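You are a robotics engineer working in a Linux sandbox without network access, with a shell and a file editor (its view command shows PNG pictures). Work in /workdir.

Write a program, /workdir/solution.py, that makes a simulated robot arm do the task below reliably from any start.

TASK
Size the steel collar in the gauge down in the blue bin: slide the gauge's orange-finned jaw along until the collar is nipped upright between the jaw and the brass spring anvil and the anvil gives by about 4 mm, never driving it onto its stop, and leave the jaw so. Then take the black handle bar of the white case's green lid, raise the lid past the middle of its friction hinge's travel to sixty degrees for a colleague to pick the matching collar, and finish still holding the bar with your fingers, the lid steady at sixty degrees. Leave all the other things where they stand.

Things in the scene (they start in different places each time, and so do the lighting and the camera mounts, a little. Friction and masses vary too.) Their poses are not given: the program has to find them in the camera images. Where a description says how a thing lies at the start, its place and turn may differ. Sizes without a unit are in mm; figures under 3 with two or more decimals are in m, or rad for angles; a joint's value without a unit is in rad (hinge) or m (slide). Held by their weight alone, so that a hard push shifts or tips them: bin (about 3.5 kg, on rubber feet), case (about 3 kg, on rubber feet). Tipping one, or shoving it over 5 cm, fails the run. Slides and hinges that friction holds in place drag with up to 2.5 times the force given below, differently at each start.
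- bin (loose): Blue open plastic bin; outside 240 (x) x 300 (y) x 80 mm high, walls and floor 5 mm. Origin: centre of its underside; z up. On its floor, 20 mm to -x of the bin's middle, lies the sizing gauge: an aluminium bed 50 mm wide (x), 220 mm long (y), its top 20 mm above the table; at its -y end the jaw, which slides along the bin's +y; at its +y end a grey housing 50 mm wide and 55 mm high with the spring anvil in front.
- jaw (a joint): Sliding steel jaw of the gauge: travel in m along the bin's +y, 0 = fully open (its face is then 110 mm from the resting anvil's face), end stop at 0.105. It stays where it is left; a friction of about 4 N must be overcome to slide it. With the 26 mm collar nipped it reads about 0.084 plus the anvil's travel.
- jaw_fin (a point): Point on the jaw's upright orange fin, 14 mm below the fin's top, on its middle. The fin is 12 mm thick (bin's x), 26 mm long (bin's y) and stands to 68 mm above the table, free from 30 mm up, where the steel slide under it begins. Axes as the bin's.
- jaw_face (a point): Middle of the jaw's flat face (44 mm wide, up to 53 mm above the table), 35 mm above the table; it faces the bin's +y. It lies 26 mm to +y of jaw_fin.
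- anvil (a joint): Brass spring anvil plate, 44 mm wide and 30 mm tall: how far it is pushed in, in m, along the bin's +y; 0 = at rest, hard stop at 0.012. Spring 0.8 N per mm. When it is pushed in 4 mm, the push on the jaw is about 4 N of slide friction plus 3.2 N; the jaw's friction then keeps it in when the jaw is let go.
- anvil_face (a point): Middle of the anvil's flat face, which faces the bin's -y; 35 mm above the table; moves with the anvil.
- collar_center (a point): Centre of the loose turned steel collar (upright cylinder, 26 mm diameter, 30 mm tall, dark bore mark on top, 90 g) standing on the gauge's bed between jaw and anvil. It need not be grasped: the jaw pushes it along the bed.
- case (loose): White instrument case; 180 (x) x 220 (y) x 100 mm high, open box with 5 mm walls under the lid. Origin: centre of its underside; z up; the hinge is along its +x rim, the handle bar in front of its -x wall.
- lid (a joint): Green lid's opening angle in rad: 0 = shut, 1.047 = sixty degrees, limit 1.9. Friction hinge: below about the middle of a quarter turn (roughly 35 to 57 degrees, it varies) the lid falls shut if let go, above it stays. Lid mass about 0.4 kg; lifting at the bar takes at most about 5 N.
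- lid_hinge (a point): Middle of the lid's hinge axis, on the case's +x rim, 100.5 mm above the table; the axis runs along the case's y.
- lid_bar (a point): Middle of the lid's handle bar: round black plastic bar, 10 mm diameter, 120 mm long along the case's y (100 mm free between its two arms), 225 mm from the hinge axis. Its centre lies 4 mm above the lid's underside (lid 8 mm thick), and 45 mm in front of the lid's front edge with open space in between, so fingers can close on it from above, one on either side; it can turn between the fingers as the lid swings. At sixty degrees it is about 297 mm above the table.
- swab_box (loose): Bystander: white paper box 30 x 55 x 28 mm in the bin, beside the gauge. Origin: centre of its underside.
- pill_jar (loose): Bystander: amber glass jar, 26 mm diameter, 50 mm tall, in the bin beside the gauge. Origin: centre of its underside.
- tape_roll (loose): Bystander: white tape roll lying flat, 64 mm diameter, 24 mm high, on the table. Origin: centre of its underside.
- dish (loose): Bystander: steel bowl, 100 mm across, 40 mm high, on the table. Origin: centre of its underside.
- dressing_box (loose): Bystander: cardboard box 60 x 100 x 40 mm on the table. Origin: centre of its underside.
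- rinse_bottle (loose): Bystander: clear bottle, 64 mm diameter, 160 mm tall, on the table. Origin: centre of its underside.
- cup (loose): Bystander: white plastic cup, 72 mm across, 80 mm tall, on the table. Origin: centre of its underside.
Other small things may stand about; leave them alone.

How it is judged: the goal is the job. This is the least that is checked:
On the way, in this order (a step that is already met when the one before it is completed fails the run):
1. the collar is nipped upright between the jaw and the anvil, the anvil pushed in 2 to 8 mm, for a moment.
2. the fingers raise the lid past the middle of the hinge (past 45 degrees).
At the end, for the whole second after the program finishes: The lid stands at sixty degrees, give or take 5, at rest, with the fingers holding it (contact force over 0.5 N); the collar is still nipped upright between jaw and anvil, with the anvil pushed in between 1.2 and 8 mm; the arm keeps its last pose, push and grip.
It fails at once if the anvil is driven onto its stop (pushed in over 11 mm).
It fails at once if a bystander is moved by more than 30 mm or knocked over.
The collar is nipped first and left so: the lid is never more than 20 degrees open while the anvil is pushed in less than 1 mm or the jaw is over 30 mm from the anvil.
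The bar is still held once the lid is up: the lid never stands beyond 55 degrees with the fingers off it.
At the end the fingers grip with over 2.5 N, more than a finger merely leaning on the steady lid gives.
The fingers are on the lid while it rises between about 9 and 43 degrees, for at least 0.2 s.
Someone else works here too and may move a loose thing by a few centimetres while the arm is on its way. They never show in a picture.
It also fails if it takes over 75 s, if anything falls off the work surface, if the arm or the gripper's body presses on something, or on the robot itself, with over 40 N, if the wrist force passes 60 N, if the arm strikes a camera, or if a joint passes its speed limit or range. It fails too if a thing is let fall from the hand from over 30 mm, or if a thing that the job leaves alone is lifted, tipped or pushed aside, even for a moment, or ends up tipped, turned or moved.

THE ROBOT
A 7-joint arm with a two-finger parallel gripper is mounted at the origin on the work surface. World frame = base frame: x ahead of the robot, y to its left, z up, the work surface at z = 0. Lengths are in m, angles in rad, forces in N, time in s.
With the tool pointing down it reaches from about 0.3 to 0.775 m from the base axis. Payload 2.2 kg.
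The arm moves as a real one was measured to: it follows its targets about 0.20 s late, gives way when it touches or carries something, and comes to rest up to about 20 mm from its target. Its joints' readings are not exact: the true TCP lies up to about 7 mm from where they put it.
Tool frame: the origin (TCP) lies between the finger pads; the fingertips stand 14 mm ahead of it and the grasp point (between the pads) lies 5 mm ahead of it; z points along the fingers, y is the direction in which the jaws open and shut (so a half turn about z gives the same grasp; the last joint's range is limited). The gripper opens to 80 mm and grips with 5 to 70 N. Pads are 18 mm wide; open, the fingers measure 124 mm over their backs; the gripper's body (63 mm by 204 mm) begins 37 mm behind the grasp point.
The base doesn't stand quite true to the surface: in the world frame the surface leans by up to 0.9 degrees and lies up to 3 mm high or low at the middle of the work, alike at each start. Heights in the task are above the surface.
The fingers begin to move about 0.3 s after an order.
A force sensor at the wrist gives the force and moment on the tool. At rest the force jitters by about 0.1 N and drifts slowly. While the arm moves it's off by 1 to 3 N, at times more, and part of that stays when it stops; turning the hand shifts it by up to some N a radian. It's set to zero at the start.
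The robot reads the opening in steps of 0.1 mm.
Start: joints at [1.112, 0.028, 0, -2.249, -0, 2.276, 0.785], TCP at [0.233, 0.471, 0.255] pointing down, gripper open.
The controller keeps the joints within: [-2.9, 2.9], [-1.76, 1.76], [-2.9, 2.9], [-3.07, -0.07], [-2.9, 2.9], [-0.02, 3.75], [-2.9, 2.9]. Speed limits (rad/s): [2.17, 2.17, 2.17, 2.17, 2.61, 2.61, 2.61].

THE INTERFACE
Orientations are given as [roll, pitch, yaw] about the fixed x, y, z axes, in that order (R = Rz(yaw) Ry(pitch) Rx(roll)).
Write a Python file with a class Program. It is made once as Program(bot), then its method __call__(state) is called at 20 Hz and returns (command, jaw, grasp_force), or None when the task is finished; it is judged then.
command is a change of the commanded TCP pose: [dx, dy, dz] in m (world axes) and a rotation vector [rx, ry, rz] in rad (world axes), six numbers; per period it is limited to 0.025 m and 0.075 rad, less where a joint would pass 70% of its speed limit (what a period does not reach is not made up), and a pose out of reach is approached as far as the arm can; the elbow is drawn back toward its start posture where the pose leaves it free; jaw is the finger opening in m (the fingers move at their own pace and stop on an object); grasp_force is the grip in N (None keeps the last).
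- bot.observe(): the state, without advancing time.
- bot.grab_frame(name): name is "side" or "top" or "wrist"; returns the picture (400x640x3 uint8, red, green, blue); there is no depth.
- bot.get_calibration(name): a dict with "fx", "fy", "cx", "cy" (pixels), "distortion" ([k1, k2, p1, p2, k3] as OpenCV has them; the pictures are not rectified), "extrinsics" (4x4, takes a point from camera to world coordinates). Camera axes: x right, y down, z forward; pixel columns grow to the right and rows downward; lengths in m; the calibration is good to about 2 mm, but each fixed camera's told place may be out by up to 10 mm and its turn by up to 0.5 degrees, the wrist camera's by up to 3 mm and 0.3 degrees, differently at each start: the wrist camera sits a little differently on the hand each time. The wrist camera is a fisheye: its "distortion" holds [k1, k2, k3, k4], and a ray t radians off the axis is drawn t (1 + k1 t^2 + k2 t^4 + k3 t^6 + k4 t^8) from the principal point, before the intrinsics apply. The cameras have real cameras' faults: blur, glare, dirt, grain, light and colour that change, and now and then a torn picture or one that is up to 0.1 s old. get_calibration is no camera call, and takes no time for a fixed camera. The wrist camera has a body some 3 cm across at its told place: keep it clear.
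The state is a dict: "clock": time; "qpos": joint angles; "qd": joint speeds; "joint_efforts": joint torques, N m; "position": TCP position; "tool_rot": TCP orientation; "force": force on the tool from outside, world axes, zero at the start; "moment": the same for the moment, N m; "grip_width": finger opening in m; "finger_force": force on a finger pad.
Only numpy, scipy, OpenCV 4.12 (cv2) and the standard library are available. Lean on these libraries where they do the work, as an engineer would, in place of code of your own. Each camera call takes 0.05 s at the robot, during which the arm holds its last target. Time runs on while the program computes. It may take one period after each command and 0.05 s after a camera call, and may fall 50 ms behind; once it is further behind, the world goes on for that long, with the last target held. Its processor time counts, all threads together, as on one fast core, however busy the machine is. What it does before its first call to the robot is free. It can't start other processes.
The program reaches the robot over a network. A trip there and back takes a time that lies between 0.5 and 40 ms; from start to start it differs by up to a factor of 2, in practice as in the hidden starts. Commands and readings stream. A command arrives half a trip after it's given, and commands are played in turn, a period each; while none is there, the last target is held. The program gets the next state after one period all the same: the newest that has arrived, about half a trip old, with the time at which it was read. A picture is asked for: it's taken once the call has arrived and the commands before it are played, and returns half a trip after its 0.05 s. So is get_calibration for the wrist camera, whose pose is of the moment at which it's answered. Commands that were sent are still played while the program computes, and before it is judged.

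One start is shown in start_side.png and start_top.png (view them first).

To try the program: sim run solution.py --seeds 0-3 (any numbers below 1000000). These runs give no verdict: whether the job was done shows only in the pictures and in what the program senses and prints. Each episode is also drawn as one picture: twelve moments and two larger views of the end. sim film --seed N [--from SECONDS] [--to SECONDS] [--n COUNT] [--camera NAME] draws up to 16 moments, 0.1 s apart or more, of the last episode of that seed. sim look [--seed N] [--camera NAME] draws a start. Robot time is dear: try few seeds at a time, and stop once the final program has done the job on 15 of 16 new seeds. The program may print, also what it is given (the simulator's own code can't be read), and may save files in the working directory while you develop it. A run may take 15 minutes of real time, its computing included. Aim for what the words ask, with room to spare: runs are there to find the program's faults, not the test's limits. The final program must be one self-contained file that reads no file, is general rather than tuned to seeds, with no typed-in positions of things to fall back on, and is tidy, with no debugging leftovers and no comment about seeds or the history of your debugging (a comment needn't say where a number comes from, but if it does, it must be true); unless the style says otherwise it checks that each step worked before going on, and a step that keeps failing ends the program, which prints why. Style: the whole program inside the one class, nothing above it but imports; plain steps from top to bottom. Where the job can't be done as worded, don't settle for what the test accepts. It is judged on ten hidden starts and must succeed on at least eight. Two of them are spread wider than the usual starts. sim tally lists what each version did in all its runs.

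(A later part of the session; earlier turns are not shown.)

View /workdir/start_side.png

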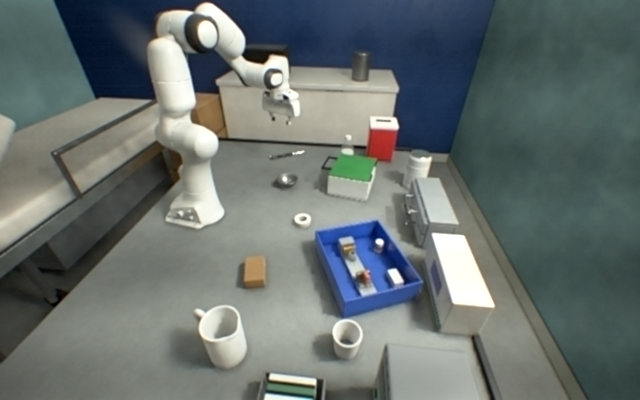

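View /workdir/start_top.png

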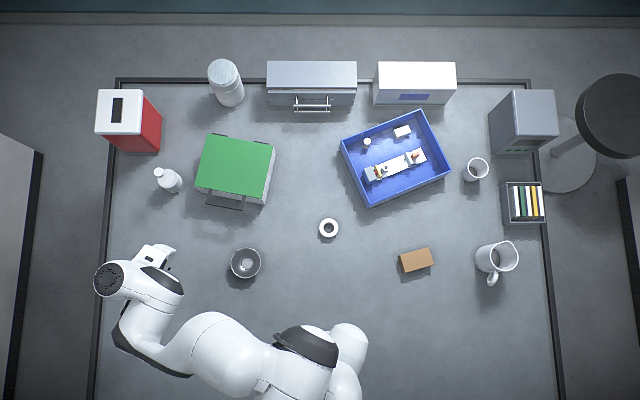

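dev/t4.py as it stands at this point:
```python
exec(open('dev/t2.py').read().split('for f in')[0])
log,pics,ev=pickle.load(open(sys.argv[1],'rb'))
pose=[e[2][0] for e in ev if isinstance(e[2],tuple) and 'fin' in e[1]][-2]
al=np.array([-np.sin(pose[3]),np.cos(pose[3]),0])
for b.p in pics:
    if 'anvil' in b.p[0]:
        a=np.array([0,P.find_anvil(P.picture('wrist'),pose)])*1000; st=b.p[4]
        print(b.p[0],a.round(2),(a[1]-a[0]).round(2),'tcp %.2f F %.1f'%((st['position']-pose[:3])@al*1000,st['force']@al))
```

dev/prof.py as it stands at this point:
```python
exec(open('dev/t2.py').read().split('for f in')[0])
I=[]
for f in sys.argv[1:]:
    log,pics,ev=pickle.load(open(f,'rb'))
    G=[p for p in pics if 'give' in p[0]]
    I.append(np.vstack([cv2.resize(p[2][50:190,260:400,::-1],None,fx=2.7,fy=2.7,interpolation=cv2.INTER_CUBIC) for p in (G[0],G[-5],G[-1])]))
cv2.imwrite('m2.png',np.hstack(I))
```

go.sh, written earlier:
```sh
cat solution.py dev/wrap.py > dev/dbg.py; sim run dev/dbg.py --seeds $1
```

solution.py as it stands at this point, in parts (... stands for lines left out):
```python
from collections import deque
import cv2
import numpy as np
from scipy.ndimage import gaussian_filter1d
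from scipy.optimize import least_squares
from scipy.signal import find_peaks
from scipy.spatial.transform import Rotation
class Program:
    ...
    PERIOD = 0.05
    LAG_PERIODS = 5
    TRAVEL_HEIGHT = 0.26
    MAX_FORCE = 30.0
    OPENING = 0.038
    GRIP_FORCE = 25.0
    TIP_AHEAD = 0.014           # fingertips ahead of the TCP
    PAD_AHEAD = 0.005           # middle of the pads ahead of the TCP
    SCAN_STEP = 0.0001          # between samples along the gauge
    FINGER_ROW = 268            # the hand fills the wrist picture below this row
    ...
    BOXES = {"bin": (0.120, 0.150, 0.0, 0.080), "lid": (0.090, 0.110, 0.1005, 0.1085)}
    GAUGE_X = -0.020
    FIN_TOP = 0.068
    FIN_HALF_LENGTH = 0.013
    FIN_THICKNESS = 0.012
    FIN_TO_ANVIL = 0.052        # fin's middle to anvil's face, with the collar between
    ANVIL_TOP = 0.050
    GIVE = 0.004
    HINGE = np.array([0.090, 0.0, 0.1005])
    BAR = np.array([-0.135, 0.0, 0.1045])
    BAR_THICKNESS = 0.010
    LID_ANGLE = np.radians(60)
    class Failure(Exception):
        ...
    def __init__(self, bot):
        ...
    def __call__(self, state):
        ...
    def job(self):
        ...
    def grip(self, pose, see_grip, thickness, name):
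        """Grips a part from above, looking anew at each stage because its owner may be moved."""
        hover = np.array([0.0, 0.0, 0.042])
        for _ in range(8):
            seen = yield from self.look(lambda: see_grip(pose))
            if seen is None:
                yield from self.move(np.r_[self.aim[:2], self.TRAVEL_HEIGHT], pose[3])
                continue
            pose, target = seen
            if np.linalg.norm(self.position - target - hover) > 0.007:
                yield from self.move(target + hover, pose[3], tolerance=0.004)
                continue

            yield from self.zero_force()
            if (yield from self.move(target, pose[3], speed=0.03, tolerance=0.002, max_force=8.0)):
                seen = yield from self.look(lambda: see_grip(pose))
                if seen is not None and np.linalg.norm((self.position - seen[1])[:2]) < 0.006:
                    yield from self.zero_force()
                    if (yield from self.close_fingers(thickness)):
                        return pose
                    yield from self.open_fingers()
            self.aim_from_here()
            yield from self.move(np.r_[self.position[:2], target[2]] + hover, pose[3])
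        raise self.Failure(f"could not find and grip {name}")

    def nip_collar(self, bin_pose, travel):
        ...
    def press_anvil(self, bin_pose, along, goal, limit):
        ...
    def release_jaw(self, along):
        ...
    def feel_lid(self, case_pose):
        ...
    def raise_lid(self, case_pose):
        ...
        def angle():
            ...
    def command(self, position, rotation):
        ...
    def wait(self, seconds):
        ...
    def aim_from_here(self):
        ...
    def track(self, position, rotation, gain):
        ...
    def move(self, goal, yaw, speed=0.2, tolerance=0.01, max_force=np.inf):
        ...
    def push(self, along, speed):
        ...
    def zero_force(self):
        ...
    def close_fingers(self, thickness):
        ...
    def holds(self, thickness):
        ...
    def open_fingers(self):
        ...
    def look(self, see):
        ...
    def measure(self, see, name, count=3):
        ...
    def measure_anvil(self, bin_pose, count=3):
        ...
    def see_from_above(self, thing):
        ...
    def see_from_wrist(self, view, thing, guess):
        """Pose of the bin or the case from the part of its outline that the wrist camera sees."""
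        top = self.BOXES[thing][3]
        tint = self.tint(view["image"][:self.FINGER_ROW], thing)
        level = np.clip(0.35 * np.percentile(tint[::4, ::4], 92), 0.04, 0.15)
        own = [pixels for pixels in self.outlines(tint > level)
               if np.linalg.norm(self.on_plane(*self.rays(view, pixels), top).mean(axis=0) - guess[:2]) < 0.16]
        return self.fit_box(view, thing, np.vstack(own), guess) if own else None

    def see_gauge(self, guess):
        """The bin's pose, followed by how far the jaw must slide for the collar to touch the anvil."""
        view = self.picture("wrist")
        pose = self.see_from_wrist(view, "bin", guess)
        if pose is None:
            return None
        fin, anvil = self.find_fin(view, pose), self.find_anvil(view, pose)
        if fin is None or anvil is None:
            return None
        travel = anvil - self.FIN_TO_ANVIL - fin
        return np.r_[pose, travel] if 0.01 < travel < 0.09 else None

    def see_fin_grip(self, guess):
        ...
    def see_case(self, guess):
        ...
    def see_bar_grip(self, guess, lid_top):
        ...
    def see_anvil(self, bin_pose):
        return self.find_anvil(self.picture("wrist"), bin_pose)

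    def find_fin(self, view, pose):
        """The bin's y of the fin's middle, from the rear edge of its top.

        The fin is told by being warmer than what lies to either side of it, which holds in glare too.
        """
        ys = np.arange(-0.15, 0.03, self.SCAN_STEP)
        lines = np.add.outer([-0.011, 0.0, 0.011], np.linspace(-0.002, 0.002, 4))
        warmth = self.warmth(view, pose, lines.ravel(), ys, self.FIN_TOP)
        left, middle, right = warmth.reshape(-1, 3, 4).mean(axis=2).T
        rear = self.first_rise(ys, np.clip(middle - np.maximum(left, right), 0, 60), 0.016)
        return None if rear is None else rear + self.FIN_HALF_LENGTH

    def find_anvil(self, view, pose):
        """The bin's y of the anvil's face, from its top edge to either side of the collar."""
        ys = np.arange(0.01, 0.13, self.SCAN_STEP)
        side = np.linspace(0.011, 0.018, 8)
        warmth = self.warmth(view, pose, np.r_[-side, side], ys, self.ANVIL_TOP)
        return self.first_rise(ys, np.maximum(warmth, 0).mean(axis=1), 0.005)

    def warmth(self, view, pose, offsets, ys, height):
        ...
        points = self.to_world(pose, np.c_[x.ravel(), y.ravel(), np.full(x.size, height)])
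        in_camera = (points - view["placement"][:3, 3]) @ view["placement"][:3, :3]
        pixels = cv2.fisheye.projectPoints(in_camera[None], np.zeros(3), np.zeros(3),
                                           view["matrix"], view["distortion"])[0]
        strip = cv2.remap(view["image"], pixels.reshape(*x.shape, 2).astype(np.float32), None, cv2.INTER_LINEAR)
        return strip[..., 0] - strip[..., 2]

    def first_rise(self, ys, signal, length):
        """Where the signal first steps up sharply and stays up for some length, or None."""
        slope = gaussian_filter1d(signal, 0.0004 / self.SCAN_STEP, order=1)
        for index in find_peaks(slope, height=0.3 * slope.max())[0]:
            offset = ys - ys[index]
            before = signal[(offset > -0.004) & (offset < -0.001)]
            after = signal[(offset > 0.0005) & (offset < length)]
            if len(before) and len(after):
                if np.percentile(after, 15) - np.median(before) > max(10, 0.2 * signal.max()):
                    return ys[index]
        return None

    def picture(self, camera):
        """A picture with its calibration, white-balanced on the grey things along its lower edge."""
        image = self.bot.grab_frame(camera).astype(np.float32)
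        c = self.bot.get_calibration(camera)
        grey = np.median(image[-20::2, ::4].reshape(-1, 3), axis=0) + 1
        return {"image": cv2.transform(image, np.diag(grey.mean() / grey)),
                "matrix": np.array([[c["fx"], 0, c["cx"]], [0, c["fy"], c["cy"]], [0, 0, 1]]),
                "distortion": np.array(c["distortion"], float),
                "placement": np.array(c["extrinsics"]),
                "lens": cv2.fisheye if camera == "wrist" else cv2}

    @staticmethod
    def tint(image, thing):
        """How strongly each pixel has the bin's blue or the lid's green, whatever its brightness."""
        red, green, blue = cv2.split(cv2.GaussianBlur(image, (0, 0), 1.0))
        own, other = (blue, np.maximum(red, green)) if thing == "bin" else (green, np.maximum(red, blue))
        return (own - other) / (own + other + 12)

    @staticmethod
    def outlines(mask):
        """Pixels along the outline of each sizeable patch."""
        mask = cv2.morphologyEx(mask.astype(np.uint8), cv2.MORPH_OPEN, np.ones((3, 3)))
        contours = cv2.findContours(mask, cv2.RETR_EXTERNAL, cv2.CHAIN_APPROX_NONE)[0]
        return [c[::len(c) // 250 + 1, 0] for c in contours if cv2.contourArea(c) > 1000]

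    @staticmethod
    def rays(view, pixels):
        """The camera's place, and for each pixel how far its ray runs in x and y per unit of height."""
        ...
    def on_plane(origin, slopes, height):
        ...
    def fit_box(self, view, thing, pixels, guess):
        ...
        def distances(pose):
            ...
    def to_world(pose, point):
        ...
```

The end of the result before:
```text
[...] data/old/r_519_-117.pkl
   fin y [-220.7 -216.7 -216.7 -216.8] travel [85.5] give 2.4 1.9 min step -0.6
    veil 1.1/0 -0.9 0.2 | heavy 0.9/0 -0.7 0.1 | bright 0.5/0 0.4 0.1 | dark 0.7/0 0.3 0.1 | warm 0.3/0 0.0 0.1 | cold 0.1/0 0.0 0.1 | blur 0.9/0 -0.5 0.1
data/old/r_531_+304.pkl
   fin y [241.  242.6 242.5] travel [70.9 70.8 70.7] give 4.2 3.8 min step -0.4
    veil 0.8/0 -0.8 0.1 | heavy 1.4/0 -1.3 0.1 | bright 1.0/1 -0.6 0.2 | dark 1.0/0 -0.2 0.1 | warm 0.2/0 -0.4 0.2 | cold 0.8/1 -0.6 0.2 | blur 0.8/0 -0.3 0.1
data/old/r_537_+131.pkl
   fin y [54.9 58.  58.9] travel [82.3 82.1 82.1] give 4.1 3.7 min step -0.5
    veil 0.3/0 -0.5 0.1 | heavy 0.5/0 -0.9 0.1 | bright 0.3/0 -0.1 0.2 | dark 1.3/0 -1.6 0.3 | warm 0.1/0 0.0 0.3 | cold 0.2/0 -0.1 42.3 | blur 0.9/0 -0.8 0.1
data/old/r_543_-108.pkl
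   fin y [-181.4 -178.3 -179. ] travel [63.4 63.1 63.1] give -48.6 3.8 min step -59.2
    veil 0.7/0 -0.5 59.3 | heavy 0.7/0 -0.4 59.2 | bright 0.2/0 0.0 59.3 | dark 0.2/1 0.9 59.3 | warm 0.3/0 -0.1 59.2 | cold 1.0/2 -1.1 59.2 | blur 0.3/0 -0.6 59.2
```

```bash
cd /workdir; python3 - <<'E'
s=open('solution.py').read()
def between(a,b,new):
    global s
    i=s.index(a); j=s.index(b,i); s=s[:i]+new+s[j:]
def rep(a,b):
    global s
    assert s.count(a)==1,a
    s=s.replace(a,b)
rep('''        fin, anvil = self.find_fin(view, pose), self.find_anvil(view, pose)
        if fin is None or anvil is None:
''','''        fin = self.find_fin(view, pose)
        anvil = None if fin is None else self.find_anvil(view, pose, fin + self.FIN_TO_ANVIL, 0.11)
        if anvil is None:
''')
rep('''        return self.find_anvil(self.picture("wrist"), bin_pose)
''','''        """The bin's y of the anvil's face, sought just ahead of the collar while the hand is at the fin."""
        along = self.to_world(bin_pose, [0, 1, 0]) - bin_pose[:3]
        hand = (self.position - bin_pose[:3]) @ along
        return self.find_anvil(self.picture("wrist"), bin_pose, hand + self.FIN_TO_ANVIL - 0.018, 0.055)
''')
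rep("def find_anvil(self, view, pose):","def find_anvil(self, view, pose, start, reach):")
rep("np.arange(0.01, 0.13, self.SCAN_STEP)","np.arange(start, start + reach, self.SCAN_STEP)")
rep("0, 60), 0.016)","0, 60), 0.016, 0.2)")
rep("mean(axis=1), 0.005)","mean(axis=1), 0.005, 0.4)")
rep("def first_rise(self, ys, signal, length):","def first_rise(self, ys, signal, length, share):")
rep("steps up sharply and stays up for some length, or None.","steps up sharply, by a share of its peak, and stays up for some length.")
rep("0.2 * signal.max()","share * signal.max()")
rep("0.01 < travel < 0.09 ","0.01 < travel < 0.092 ")
# white balance only where the tint of the bin and the lid is judged
between("    def picture","    @staticmethod\n    def outlines",'''    def picture(self, camera):
        """A picture with its calibration."""
        image = self.bot.grab_frame(camera).astype(np.float32)
        c = self.bot.get_calibration(camera)
        return {"image": image,
                "matrix": np.array([[c["fx"], 0, c["cx"]], [0, c["fy"], c["cy"]], [0, 0, 1]]),
                "distortion": np.array(c["distortion"], float),
                "placement": np.array(c["extrinsics"]),
                "lens": cv2.fisheye if camera == "wrist" else cv2}

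    @staticmethod
    def tint(image, thing):
        """How strongly each pixel has the bin's blue or the lid's green, whatever its brightness.

        The colours are balanced on the grey things along the picture's lower edge.
        """
        grey = np.median(image[-20::2, ::4].reshape(-1, 3), axis=0) + 1
        balanced = cv2.transform(image, np.diag(grey.mean() / grey))
        red, green, blue = cv2.split(cv2.GaussianBlur(balanced, (0, 0), 1.0))
        own, other = (blue, np.maximum(red, green)) if thing == "bin" else (green, np.maximum(red, blue))
        return (own - other) / (own + other + 12)

''')
rep('self.tint(view["image"][:self.FINGER_ROW], thing)','self.tint(view["image"], thing)[:self.FINGER_ROW]')
rep('''                seen = yield from self.look(lambda: see_grip(pose))
                if seen is not None and np.linalg.norm((self.position - seen[1])[:2]) < 0.006:
''','''                # Unless the part is now seen to be elsewhere, the fingers will tell whether it is there.
                seen = yield from self.look(lambda: see_grip(pose))
                if seen is None or np.linalg.norm((self.position - seen[1])[:2]) < 0.006:
''')
rep("        for _ in range(8):\n            seen","        for _ in range(10):\n            seen")
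open('solution.py','w').write(s)
E
ls data/r_* data/old/* | xargs -P4 -n4 python3 dev/t8.py; awk 'length>120' solution.py
```

```text
data/old/r_667_-231.pkl
   fin y [-302.7 -299.  -299.1] travel [74.3 74.5 74.6] give 4.5 3.9 min step -0.6
    veil 0.7/0 -0.4 0.1 | heavy 0.6/0 -0.3 0.1 | bright 0.4/0 0.1 0.1 | dark 0.8/0 0.2 0.3 | warm 0.5/0 0.0 0.4 | cold 0.4/0 1.0 0.5 | blur 1.2/0 -1.2 0.2
data/r_602_+131.pkl
   fin y [86.3 87.5 87.5 87.9 87.9 88.1 87.9 87.8] travel [68.  67.7 67.7] give 0.0 0.0 min step 0.0
    veil 0.5/0 -0.3 0.0 | heavy 1.2/0 -0.4 0.0 | bright 17.0/3 -0.9 0.0 | dark 0.9/5 -0.2 0.0 | warm 0.2/0 0.3 0.0 | cold 16.3/0 -0.3 0.0 | blur 0.9/0 0.0 0.0
data/r_618_-072.pkl
   fin y [-143.9 -141.3 -142.4 -142.4 -142.4 -142.3 -142.3 -140.7 -142.2] travel [74.2 73.5 73.9] give 0.0 0.0 min step 0.0
    veil 0.6/0 -0.1 0.0 | heavy 0.8/0 0.1 0.0 | bright 1.9/7 0.0 0.0 | dark 0.5/40 -0.2 0.0 | warm 0.3/0 0.4 0.0 | cold 1.8/7 0.6 0.0 | blur 1.3/0 -0.6 0.0
data/old/r_549_-160.pkl
   fin y [-225.6 -222.3 -221.9] travel [60.7 61.  60.8] give 4.2 3.6 min step -0.6
    veil 1.2/0 -0.9 0.1 | heavy 1.5/0 -1.3 0.1 | bright 0.3/0 0.5 0.1 | dark 1.3/0 -0.7 0.3 | warm 0.5/0 0.0 0.1 | cold 0.5/0 0.5 0.2 | blur 0.4/0 0.1 0.1
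data/old/r_561_+222.pkl
   fin y [155.5 158.3 158.3] travel [73.2 72.9 72.8] give 4.1 3.5 min step -0.6
    veil 0.7/0 -0.9 0.1 | heavy 0.8/0 -1.1 0.1 | bright 0.4/0 0.3 0.1 | dark 1.6/0 1.3 0.2 | warm 0.4/0 0.6 0.2 | cold 0.7/0 0.8 0.2 | blur 0.6/0 -0.5 0.1
data/old/r_591_+272.pkl
   fin y [228.3 229.4 228.7] travel [59.8 59.6 59.2] give 4.2 3.7 min step -0.4
    veil 0.5/0 -0.6 0.1 | heavy 0.7/0 -1.0 0.1 | bright 2.6/0 -0.7 0.3 | dark 0.7/0 -1.5 0.1 | warm 0.1/0 0.7 0.1 | cold 2.4/0 -0.3 0.2 | blur 0.6/0 -0.4 0.1
data/old/r_612_-090.pkl
   fin y [-158.1 -155.1 -154.2] travel [72.7 72.1 72.3] give 4.0 3.4 min step -0.6
    veil 0.4/0 -0.5 0.1 | heavy 0.7/0 -0.5 0.2 | bright 0.8/0 0.3 0.1 | dark 1.8/0 0.3 0.6 | warm 0.6/0 -0.1 0.1 | cold 0.4/0 nan 0.6 | blur 1.6/0 -0.9 0.3
data/old/r_477_-110.pkl
   fin y [-155.6 -152.3 -152.7] travel [59.2 59.3 59.3] give 3.7 3.3 min step -0.5
    veil 0.9/0 -0.8 0.1 | heavy 0.6/0 -0.7 0.1 | bright 0.3/0 0.6 0.1 | dark 0.2/0 -0.8 0.2 | warm 0.5/0 0.5 0.1 | cold 0.1/0 -0.1 0.1 | blur 0.6/0 -0.4 0.1
data/old/r_500_+322.pkl
   fin y [261.3 262.6 262. ] travel [68.9 68.7 68.9] give 4.2 3.8 min step -0.4
    veil 0.7/0 -0.7 0.1 | heavy 0.9/0 -0.8 0.1 | bright 1.3/0 0.4 0.1 | dark 1.0/0 0.9 0.2 | warm 0.5/0 0.1 0.1 | cold 0.5/0 0.4 0.1 | blur 0.6/0 -0.8 0.1
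data/old/r_510_+243.pkl
   fin y [178.7 180.7 180.5] travel [67.8 67.8 67.9] give 3.9 3.5 min step -0.4
    veil 0.6/0 -0.8 0.1 | heavy 1.3/0 -1.2 0.1 | bright 0.6/0 0.4 0.1 | dark 0.8/0 -1.9 0.1 | warm 0.3/0 0.1 0.1 | cold 0.5/0 0.1 0.2 | blur 1.0/0 -0.4 0.1
data/old/r_515_-172.pkl
   fin y [-241.7 -238.3 -238.2] travel [82.9 82.9 82.8] give 3.3 3.3 min step -0.3
    veil 1.5/0 -1.2 0.1 | heavy 1.4/0 -0.9 0.2 | bright 0.2/0 0.3 0.1 | dark 1.3/0 1.7 0.2 | warm 0.5/0 -0.2 0.1 | cold 0.2/0 0.7 0.1 | blur 0.5/0 -0.6 0.1
data/old/r_519_-117.pkl
   fin y [-220.8 -216.7 -216.7 -216.7] travel [85.5] give 2.5 1.9 min step -0.6
    veil 1.0/0 -0.9 0.1 | heavy 0.9/0 -0.6 0.1 | bright 0.5/0 0.4 0.1 | dark 0.7/0 0.2 0.2 | warm 0.3/0 0.4 0.2 | cold 0.2/0 0.1 0.1 | blur 0.8/0 -0.5 0.1
data/old/r_531_+304.pkl
   fin y [241.1 242.6 242.5] travel [71.  70.8 70.7] give 4.1 3.7 min step -0.4
    veil 0.9/0 -1.0 0.1 | heavy 1.4/0 -1.4 0.1 | bright 1.0/1 -0.6 0.2 | dark 1.0/0 -0.2 0.1 | warm 0.3/0 0.0 0.1 | cold 0.8/0 0.0 0.1 | blur 0.8/0 -0.5 0.2
data/old/r_537_+131.pkl
   fin y [54.9 58.  59. ] travel [82.3 82.1 82.1] give 4.1 3.7 min step -0.5
    veil 0.3/0 -0.6 0.1 | heavy 0.5/0 -0.9 0.1 | bright 0.3/0 -0.2 0.2 | dark 1.3/0 -1.5 0.2 | warm 0.1/0 0.2 0.2 | cold 0.4/0 1.0 0.2 | blur 0.9/0 -0.8 0.2
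data/old/r_543_-108.pkl
   fin y [-181.5 -178.5 -179. ] travel [63.3 63.1 63.1] give 4.1 3.9 min step -0.3
    veil 0.7/0 -0.4 0.1 | heavy 0.6/0 -0.3 0.1 | bright 0.2/0 0.0 0.0 | dark 0.5/0 0.9 0.1 | warm 0.1/0 0.1 0.2 | cold 0.2/0 1.1 0.1 | blur 0.3/0 -0.6 0.1
```

```bash
cd /workdir; rm data/r_*; sh dev/go.sh 120;  sh dev/go.sh 124; python3 dev/ang.py data/r_*.pkl; cat > dev/t4.py <<'E'
import pickle,sys,numpy as np
for f in sys.argv[1:]:
    log,pics,ev=pickle.load(open(f,'rb')); T=np.array([l[0]['clock'] for l in log])
    pose=[e[2][0] for e in ev if isinstance(e[2],tuple) and 'fin' in e[1]][-1]; al=np.array([-np.sin(pose[3]),np.cos(pose[3]),0])
    A=[e for e in ev if 'anvil' in e[1] and e[2] is not None]; F=lambda t:-log[np.argmin(abs(T-t))][2]@al
    print(f,np.round([(e[2]-A[0][2])*1000 for e in A],1).tolist()); print('  give by force %.1f'%((F(A[-4][0])-F(A[0][0]))/.8))
E
python3 dev/t4.py data/r_*.pkl; sed -i "s/'give' in/'anvil' in/" dev/prof.py; python3 dev/prof.py data/r_*.pkl
```

View /workdir/m2.png

```text
seed 120: ran (41.46 s)
  peaks (forces smoothed over 0.04 s; joint_speed as a share of its limit): {'wrist_N': 14.72, 'joint_speed': 0.27}
  printed:
    Collar nipped, anvil in by 3.8 mm.
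    touch - vision 2.7 mm
    Lid held at 60.1 degrees.
    width 9.2 -> 9.2
    /workdir/data/r_602_+131.pkl
seed 120 drawn, picture: /workdir/pics/film_30_120.png
1 run
seed 124: ran (43.26 s)
  peaks (forces smoothed over 0.04 s; joint_speed as a share of its limit): {'wrist_N': 14.62, 'joint_speed': 0.31}
  printed:
    Collar nipped, anvil in by 3.5 mm.
    touch - vision 2.1 mm
    Lid held at 60.0 degrees.
    width 9.2 -> 9.2
    /workdir/data/r_618_-072.pkl
seed 124 drawn, picture: /workdir/pics/film_31_124.png
1 run
data/r_602_+131.pkl angle 60.7 [-3.5 -2.5 -1.9] med px 0.90 finger force 25
data/r_618_-072.pkl angle 59.3 [ 0.4 -3.8 -0.9] med px 0.64 finger force 25
data/r_602_+131.pkl [0.0, 0.0, 0.0, 0.0, 0.1, 0.3, 0.4, 0.3, 0.3, 0.3, 0.2, 0.3, 0.4, 0.7, 1.1, 1.5, 1.9, 2.1, 2.3, 2.6, 2.7, 2.9, 3.1, 3.2, 3.4, 3.5, 3.7, 3.9, 4.0, 4.1, 4.1, 4.1, 3.8, 3.8, 3.8]
  give by force 4.1
data/r_618_-072.pkl [0.0, 0.0, 0.0, -0.1, -0.0, 0.4, 0.5, 0.5, 0.6, 0.4, 0.5, 0.5, 0.4, 0.4, 0.8, 1.0, 1.5, 1.8, 2.0, 2.4, 2.5, 2.7, 2.8, 3.0, 3.1, 3.3, 3.4, 3.6, 3.7, 3.9, 4.1, 4.2, 4.1, 4.2, 3.5, 3.6, 3.5]
  give by force 3.2
```

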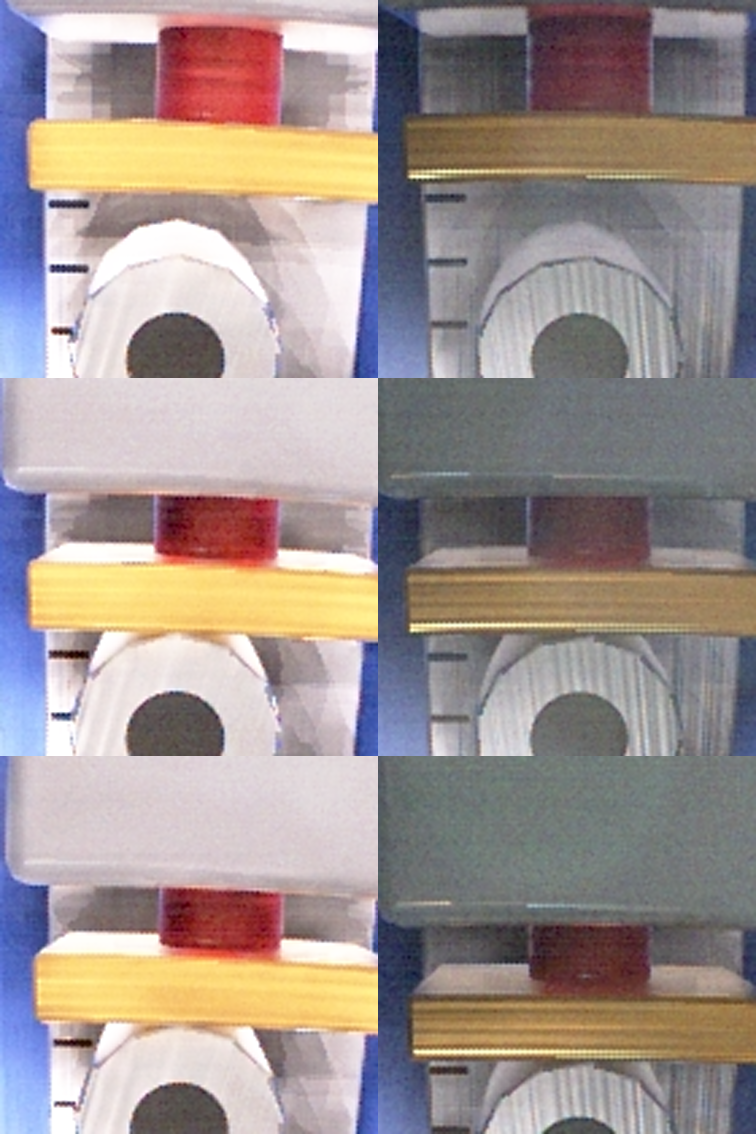

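```bash
cd /workdir; md5sum solution.py; sim run solution.py --seeds 2000-2007 | grep -v drawn
```

```text
632b6901917da70c226ccf4afe02c12c  solution.py
seed 2000: ran (44.9 s)
  peaks (forces smoothed over 0.04 s; joint_speed as a share of its limit): {'wrist_N': 14.15, 'joint_speed': 0.34}; upsets: ['case was moved 18 mm at 25.5 s']
  printed:
    Collar nipped, anvil in by 3.7 mm.
    Lid held at 59.9 degrees.
seed 2001: ran (43.56 s)
  peaks (forces smoothed over 0.04 s; joint_speed as a share of its limit): {'wrist_N': 10.44, 'joint_speed': 0.32}
  printed:
    Collar nipped, anvil in by 3.7 mm.
    Lid held at 60.0 degrees.
seed 2002: ran (43.91 s)
  peaks (forces smoothed over 0.04 s; joint_speed as a share of its limit): {'wrist_N': 11.28, 'joint_speed': 0.34}
  printed:
    Collar nipped, anvil in by 3.7 mm.
    Lid held at 60.2 degrees.
seed 2003: ran (45.08 s)
  peaks (forces smoothed over 0.04 s; joint_speed as a share of its limit): {'wrist_N': 14.3, 'joint_speed': 0.4}
  printed:
    Collar nipped, anvil in by 3.6 mm.
    Lid held at 60.0 degrees.
seed 2004: ran (44.54 s)
  peaks (forces smoothed over 0.04 s; joint_speed as a share of its limit): {'wrist_N': 14.21, 'joint_speed': 0.31}; upsets: ['case was moved 35 mm at 25.4 s']
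  printed:
    Collar nipped, anvil in by 3.8 mm.
    Lid held at 60.1 degrees.
seed 2005: ran (43.69 s)
  peaks (forces smoothed over 0.04 s; joint_speed as a share of its limit): {'wrist_N': 16.5, 'joint_speed': 0.44}; upsets: ['case was moved 27 mm at 26.3 s']
  printed:
    Collar nipped, anvil in by 3.3 mm.
    Lid held at 60.1 degrees.
seed 2006: ran (40.88 s)
  peaks (forces smoothed over 0.04 s; joint_speed as a share of its limit): {'wrist_N': 12.73, 'joint_speed': 0.29}; upsets: ['case was moved 24 mm at 21.7 s']
  printed:
    Collar nipped, anvil in by 3.9 mm.
    Lid held at 60.1 degrees.
seed 2007: ran (45.17 s)
  peaks (forces smoothed over 0.04 s; joint_speed as a share of its limit): {'wrist_N': 13.24, 'joint_speed': 0.32}; upsets: ['case was moved 34 mm at 25.7 s']
  printed:
    Collar nipped, anvil in by 3.6 mm.
    Lid held at 60.0 degrees.
8 run
```

```bash
cd /workdir; sim run solution.py --seeds 2008-2015 | grep -v drawn; python3 - <<'E'
import cv2,glob,numpy as np
for k,S in enumerate((range(2000,2008),range(2008,2016))):
    I=[]
    for s in S:
        im=cv2.imread(glob.glob(f'pics/film_*_{s}.png')[0]); I.append(cv2.putText(np.hstack([im[760:1020,150:520],im[760:1020,650:1200]]),str(s),(5,20),0,.7,(0,255,255),2))
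    cv2.imwrite(f'm{k}.png',np.vstack([np.hstack(I[i:i+2]) for i in range(0,8,2)]))
E
sim tally solution.py
```

View /workdir/m0.png

View /workdir/m1.png

```text
seed 2008: ran (42.52 s)
  peaks (forces smoothed over 0.04 s; joint_speed as a share of its limit): {'wrist_N': 14.51, 'joint_speed': 0.24}
  printed:
    Collar nipped, anvil in by 3.8 mm.
    Lid held at 60.1 degrees.
seed 2009: ran (42.88 s)
  peaks (forces smoothed over 0.04 s; joint_speed as a share of its limit): {'wrist_N': 13.89, 'joint_speed': 0.28}; upsets: ['case was moved 31 mm at 23.6 s']
  printed:
    Collar nipped, anvil in by 3.9 mm.
    Lid held at 60.1 degrees.
seed 2010: ran (42.64 s)
  peaks (forces smoothed over 0.04 s; joint_speed as a share of its limit): {'wrist_N': 14.48, 'joint_speed': 0.31}
  printed:
    Collar nipped, anvil in by 3.7 mm.
    Lid held at 60.1 degrees.
seed 2011: ran (42.98 s)
  peaks (forces smoothed over 0.04 s; joint_speed as a share of its limit): {'wrist_N': 15.59, 'joint_speed': 0.3}; upsets: ['case was moved 30 mm at 25.8 s']
  printed:
    Collar nipped, anvil in by 3.4 mm.
    Lid held at 60.1 degrees.
seed 2012: ran (42.04 s)
  peaks (forces smoothed over 0.04 s; joint_speed as a share of its limit): {'wrist_N': 14.06, 'joint_speed': 0.34}
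  printed:
    Collar nipped, anvil in by 3.7 mm.
    Lid held at 60.1 degrees.
seed 2013: ran (43.93 s)
  peaks (forces smoothed over 0.04 s; joint_speed as a share of its limit): {'wrist_N': 14.28, 'joint_speed': 0.36}; upsets: ['case was moved 24 mm at 24.8 s']
  printed:
    Collar nipped, anvil in by 3.7 mm.
    Lid held at 60.1 degrees.
seed 2014: ran (41.87 s)
  peaks (forces smoothed over 0.04 s; joint_speed as a share of its limit): {'wrist_N': 15.08, 'joint_speed': 0.29}; upsets: ['case was moved 28 mm at 22.7 s']
  printed:
    Collar nipped, anvil in by 3.8 mm.
    Lid held at 60.0 degrees.
seed 2015: ran (44.25 s)
  peaks (forces smoothed over 0.04 s; joint_speed as a share of its limit): {'wrist_N': 12.56, 'joint_speed': 0.36}; upsets: ['case was moved 31 mm at 25.0 s']
  printed:
    Collar nipped, anvil in by 3.6 mm.
    Lid held at 60.0 degrees.
8 run
versions 1-1: 1 runs
version 2, dev/p1.py: 2 runs, on seeds 1-2; peak wrist force 1 N, highest fall 0 mm, largest shift of a thing to be left alone 0 mm
version 3, dev/dbg.py: 1 runs, on seeds 1; peak wrist force 12 N, highest fall 0 mm, largest shift of a thing to be left alone 0 mm
version 4, dev/dbg.py: 4 runs, on seeds 2-5; peak wrist force 18 N, highest fall 0 mm, largest shift of a thing to be left alone 0 mm
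version 5, dev/creep.py: 1 runs, on seeds 3; peak wrist force 12 N, highest fall 0 mm, largest shift of a thing to be left alone 0 mm
version 6, dev/dbg.py: 4 runs, on seeds 6-9; peak wrist force 16 N, highest fall 0 mm, largest shift of a thing to be left alone 0 mm
version 7, dev/inj.py: 1 runs, on seeds 10; peak wrist force 12 N, highest fall 0 mm, largest shift of a thing to be left alone 0 mm
version 8, dev/dbg.py: 1 runs, on seeds 10; peak wrist force 12 N, highest fall 0 mm, largest shift of a thing to be left alone 0 mm
version 9, dev/dbg.py: 4 runs, on seeds 10-13; peak wrist force 15 N, highest fall 0 mm, largest shift of a thing to be left alone 0 mm
version 10, solution.py: 8 runs, on seeds 120-127; peak wrist force 16 N, highest fall 0 mm, largest shift of a thing to be left alone 0 mm
version 11, dev/dbg.py: 2 runs, on seeds 120,124; peak wrist force 1 N, highest fall 0 mm, largest shift of a thing to be left alone 0 mm
version 12, dev/dbg.py: 2 runs, on seeds 120,124; peak wrist force 15 N, highest fall 0 mm, largest shift of a thing to be left alone 0 mm
version 13, solution.py as it stands: 16 runs, on seeds 2000-2015; peak wrist force 16 N, highest fall 0 mm, largest shift of a thing to be left alone 0 mm
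```

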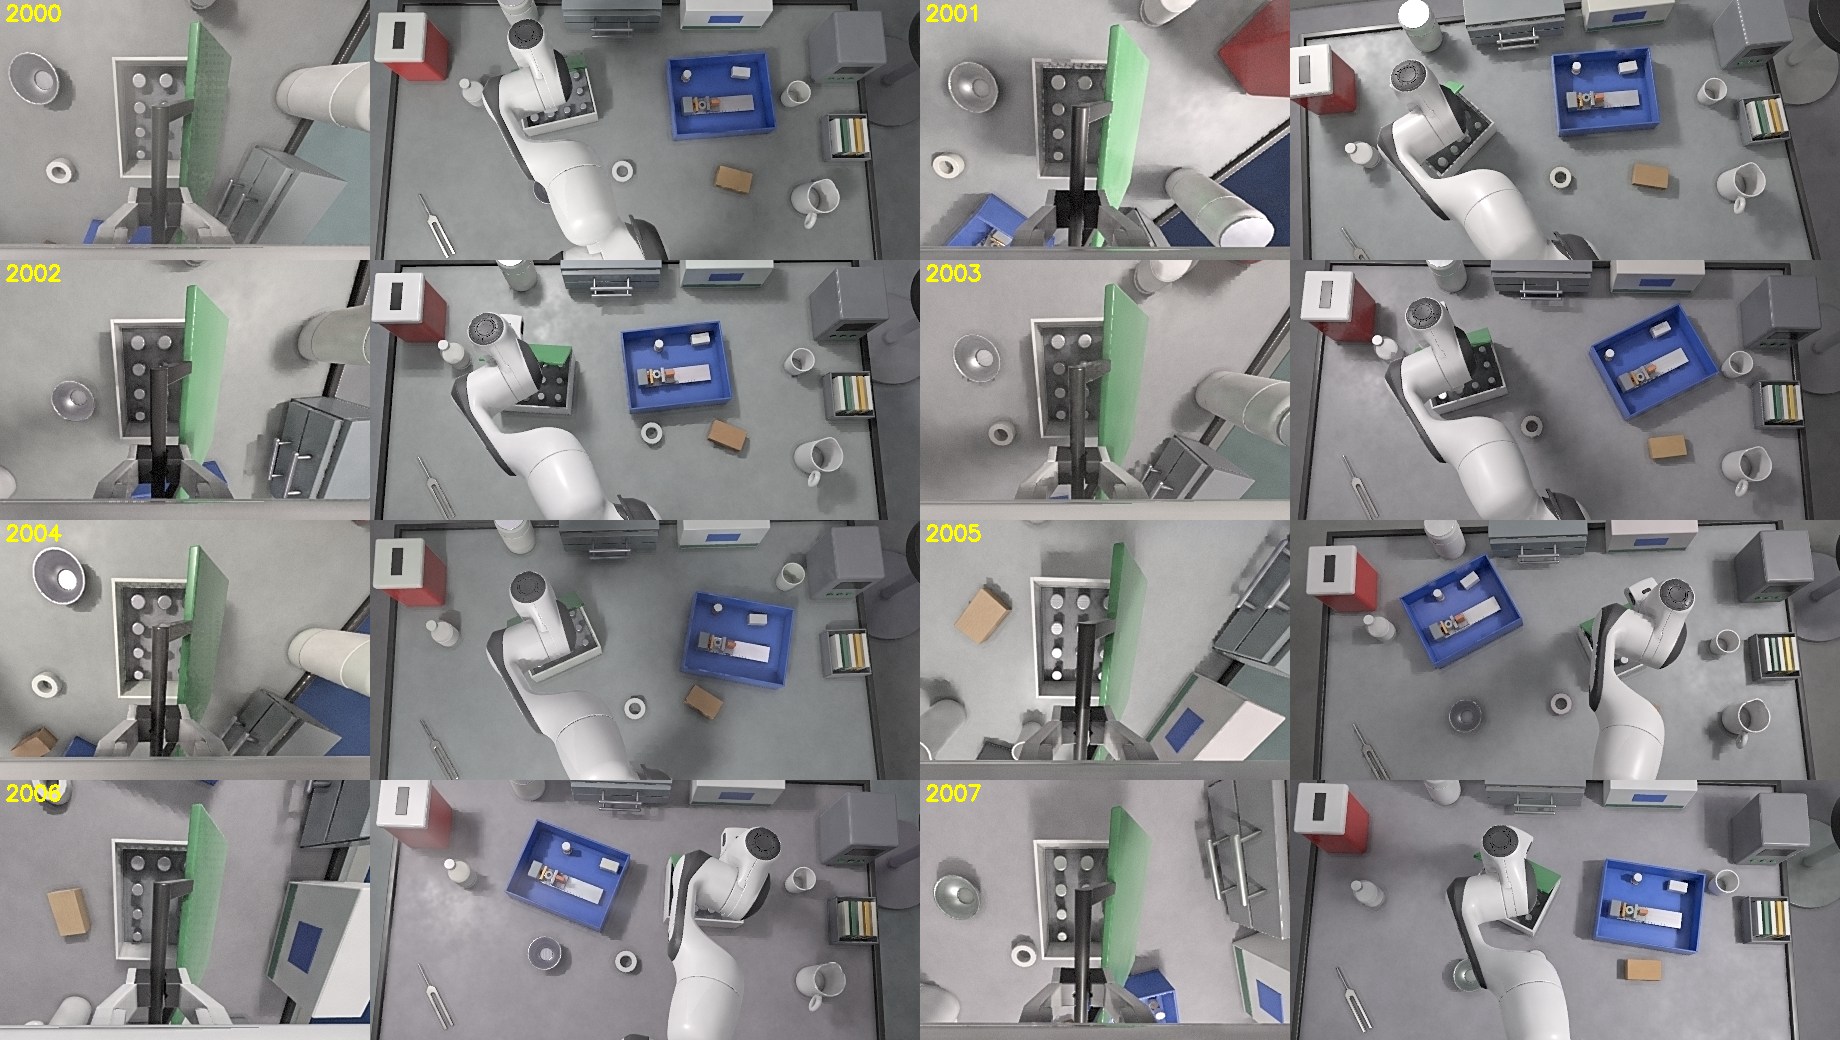

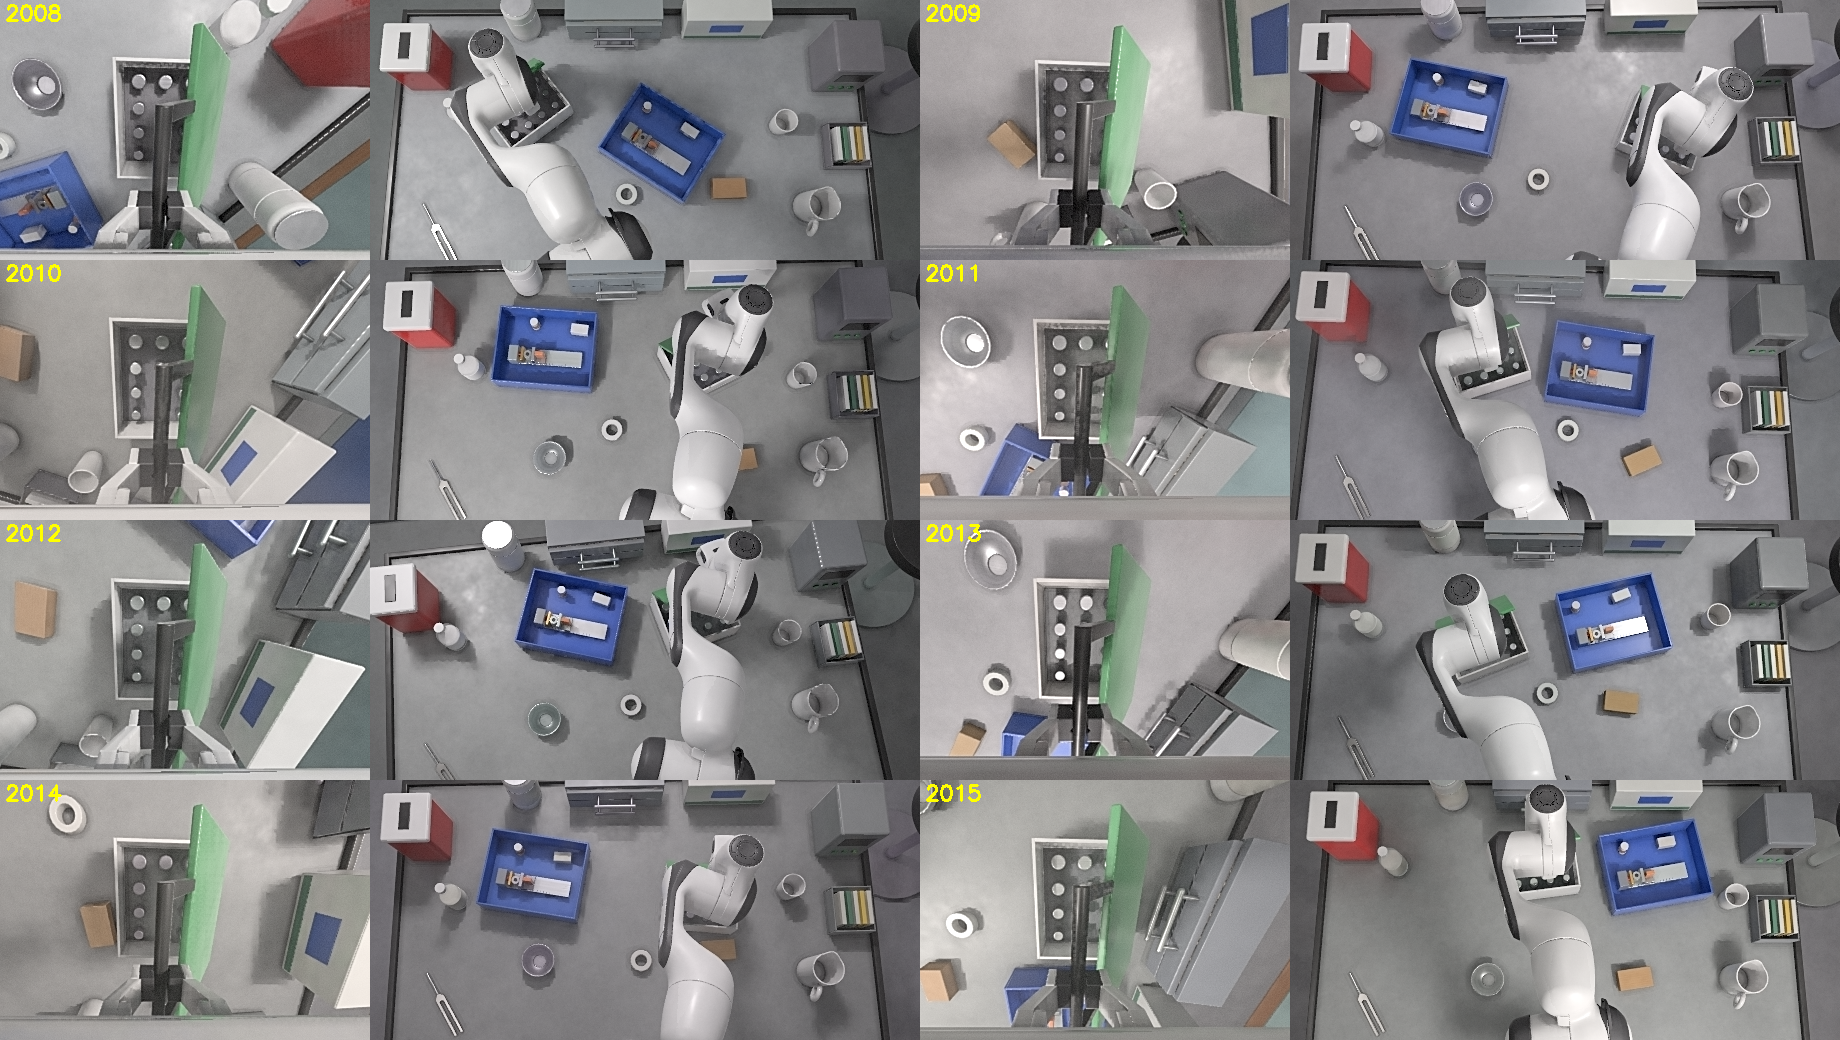

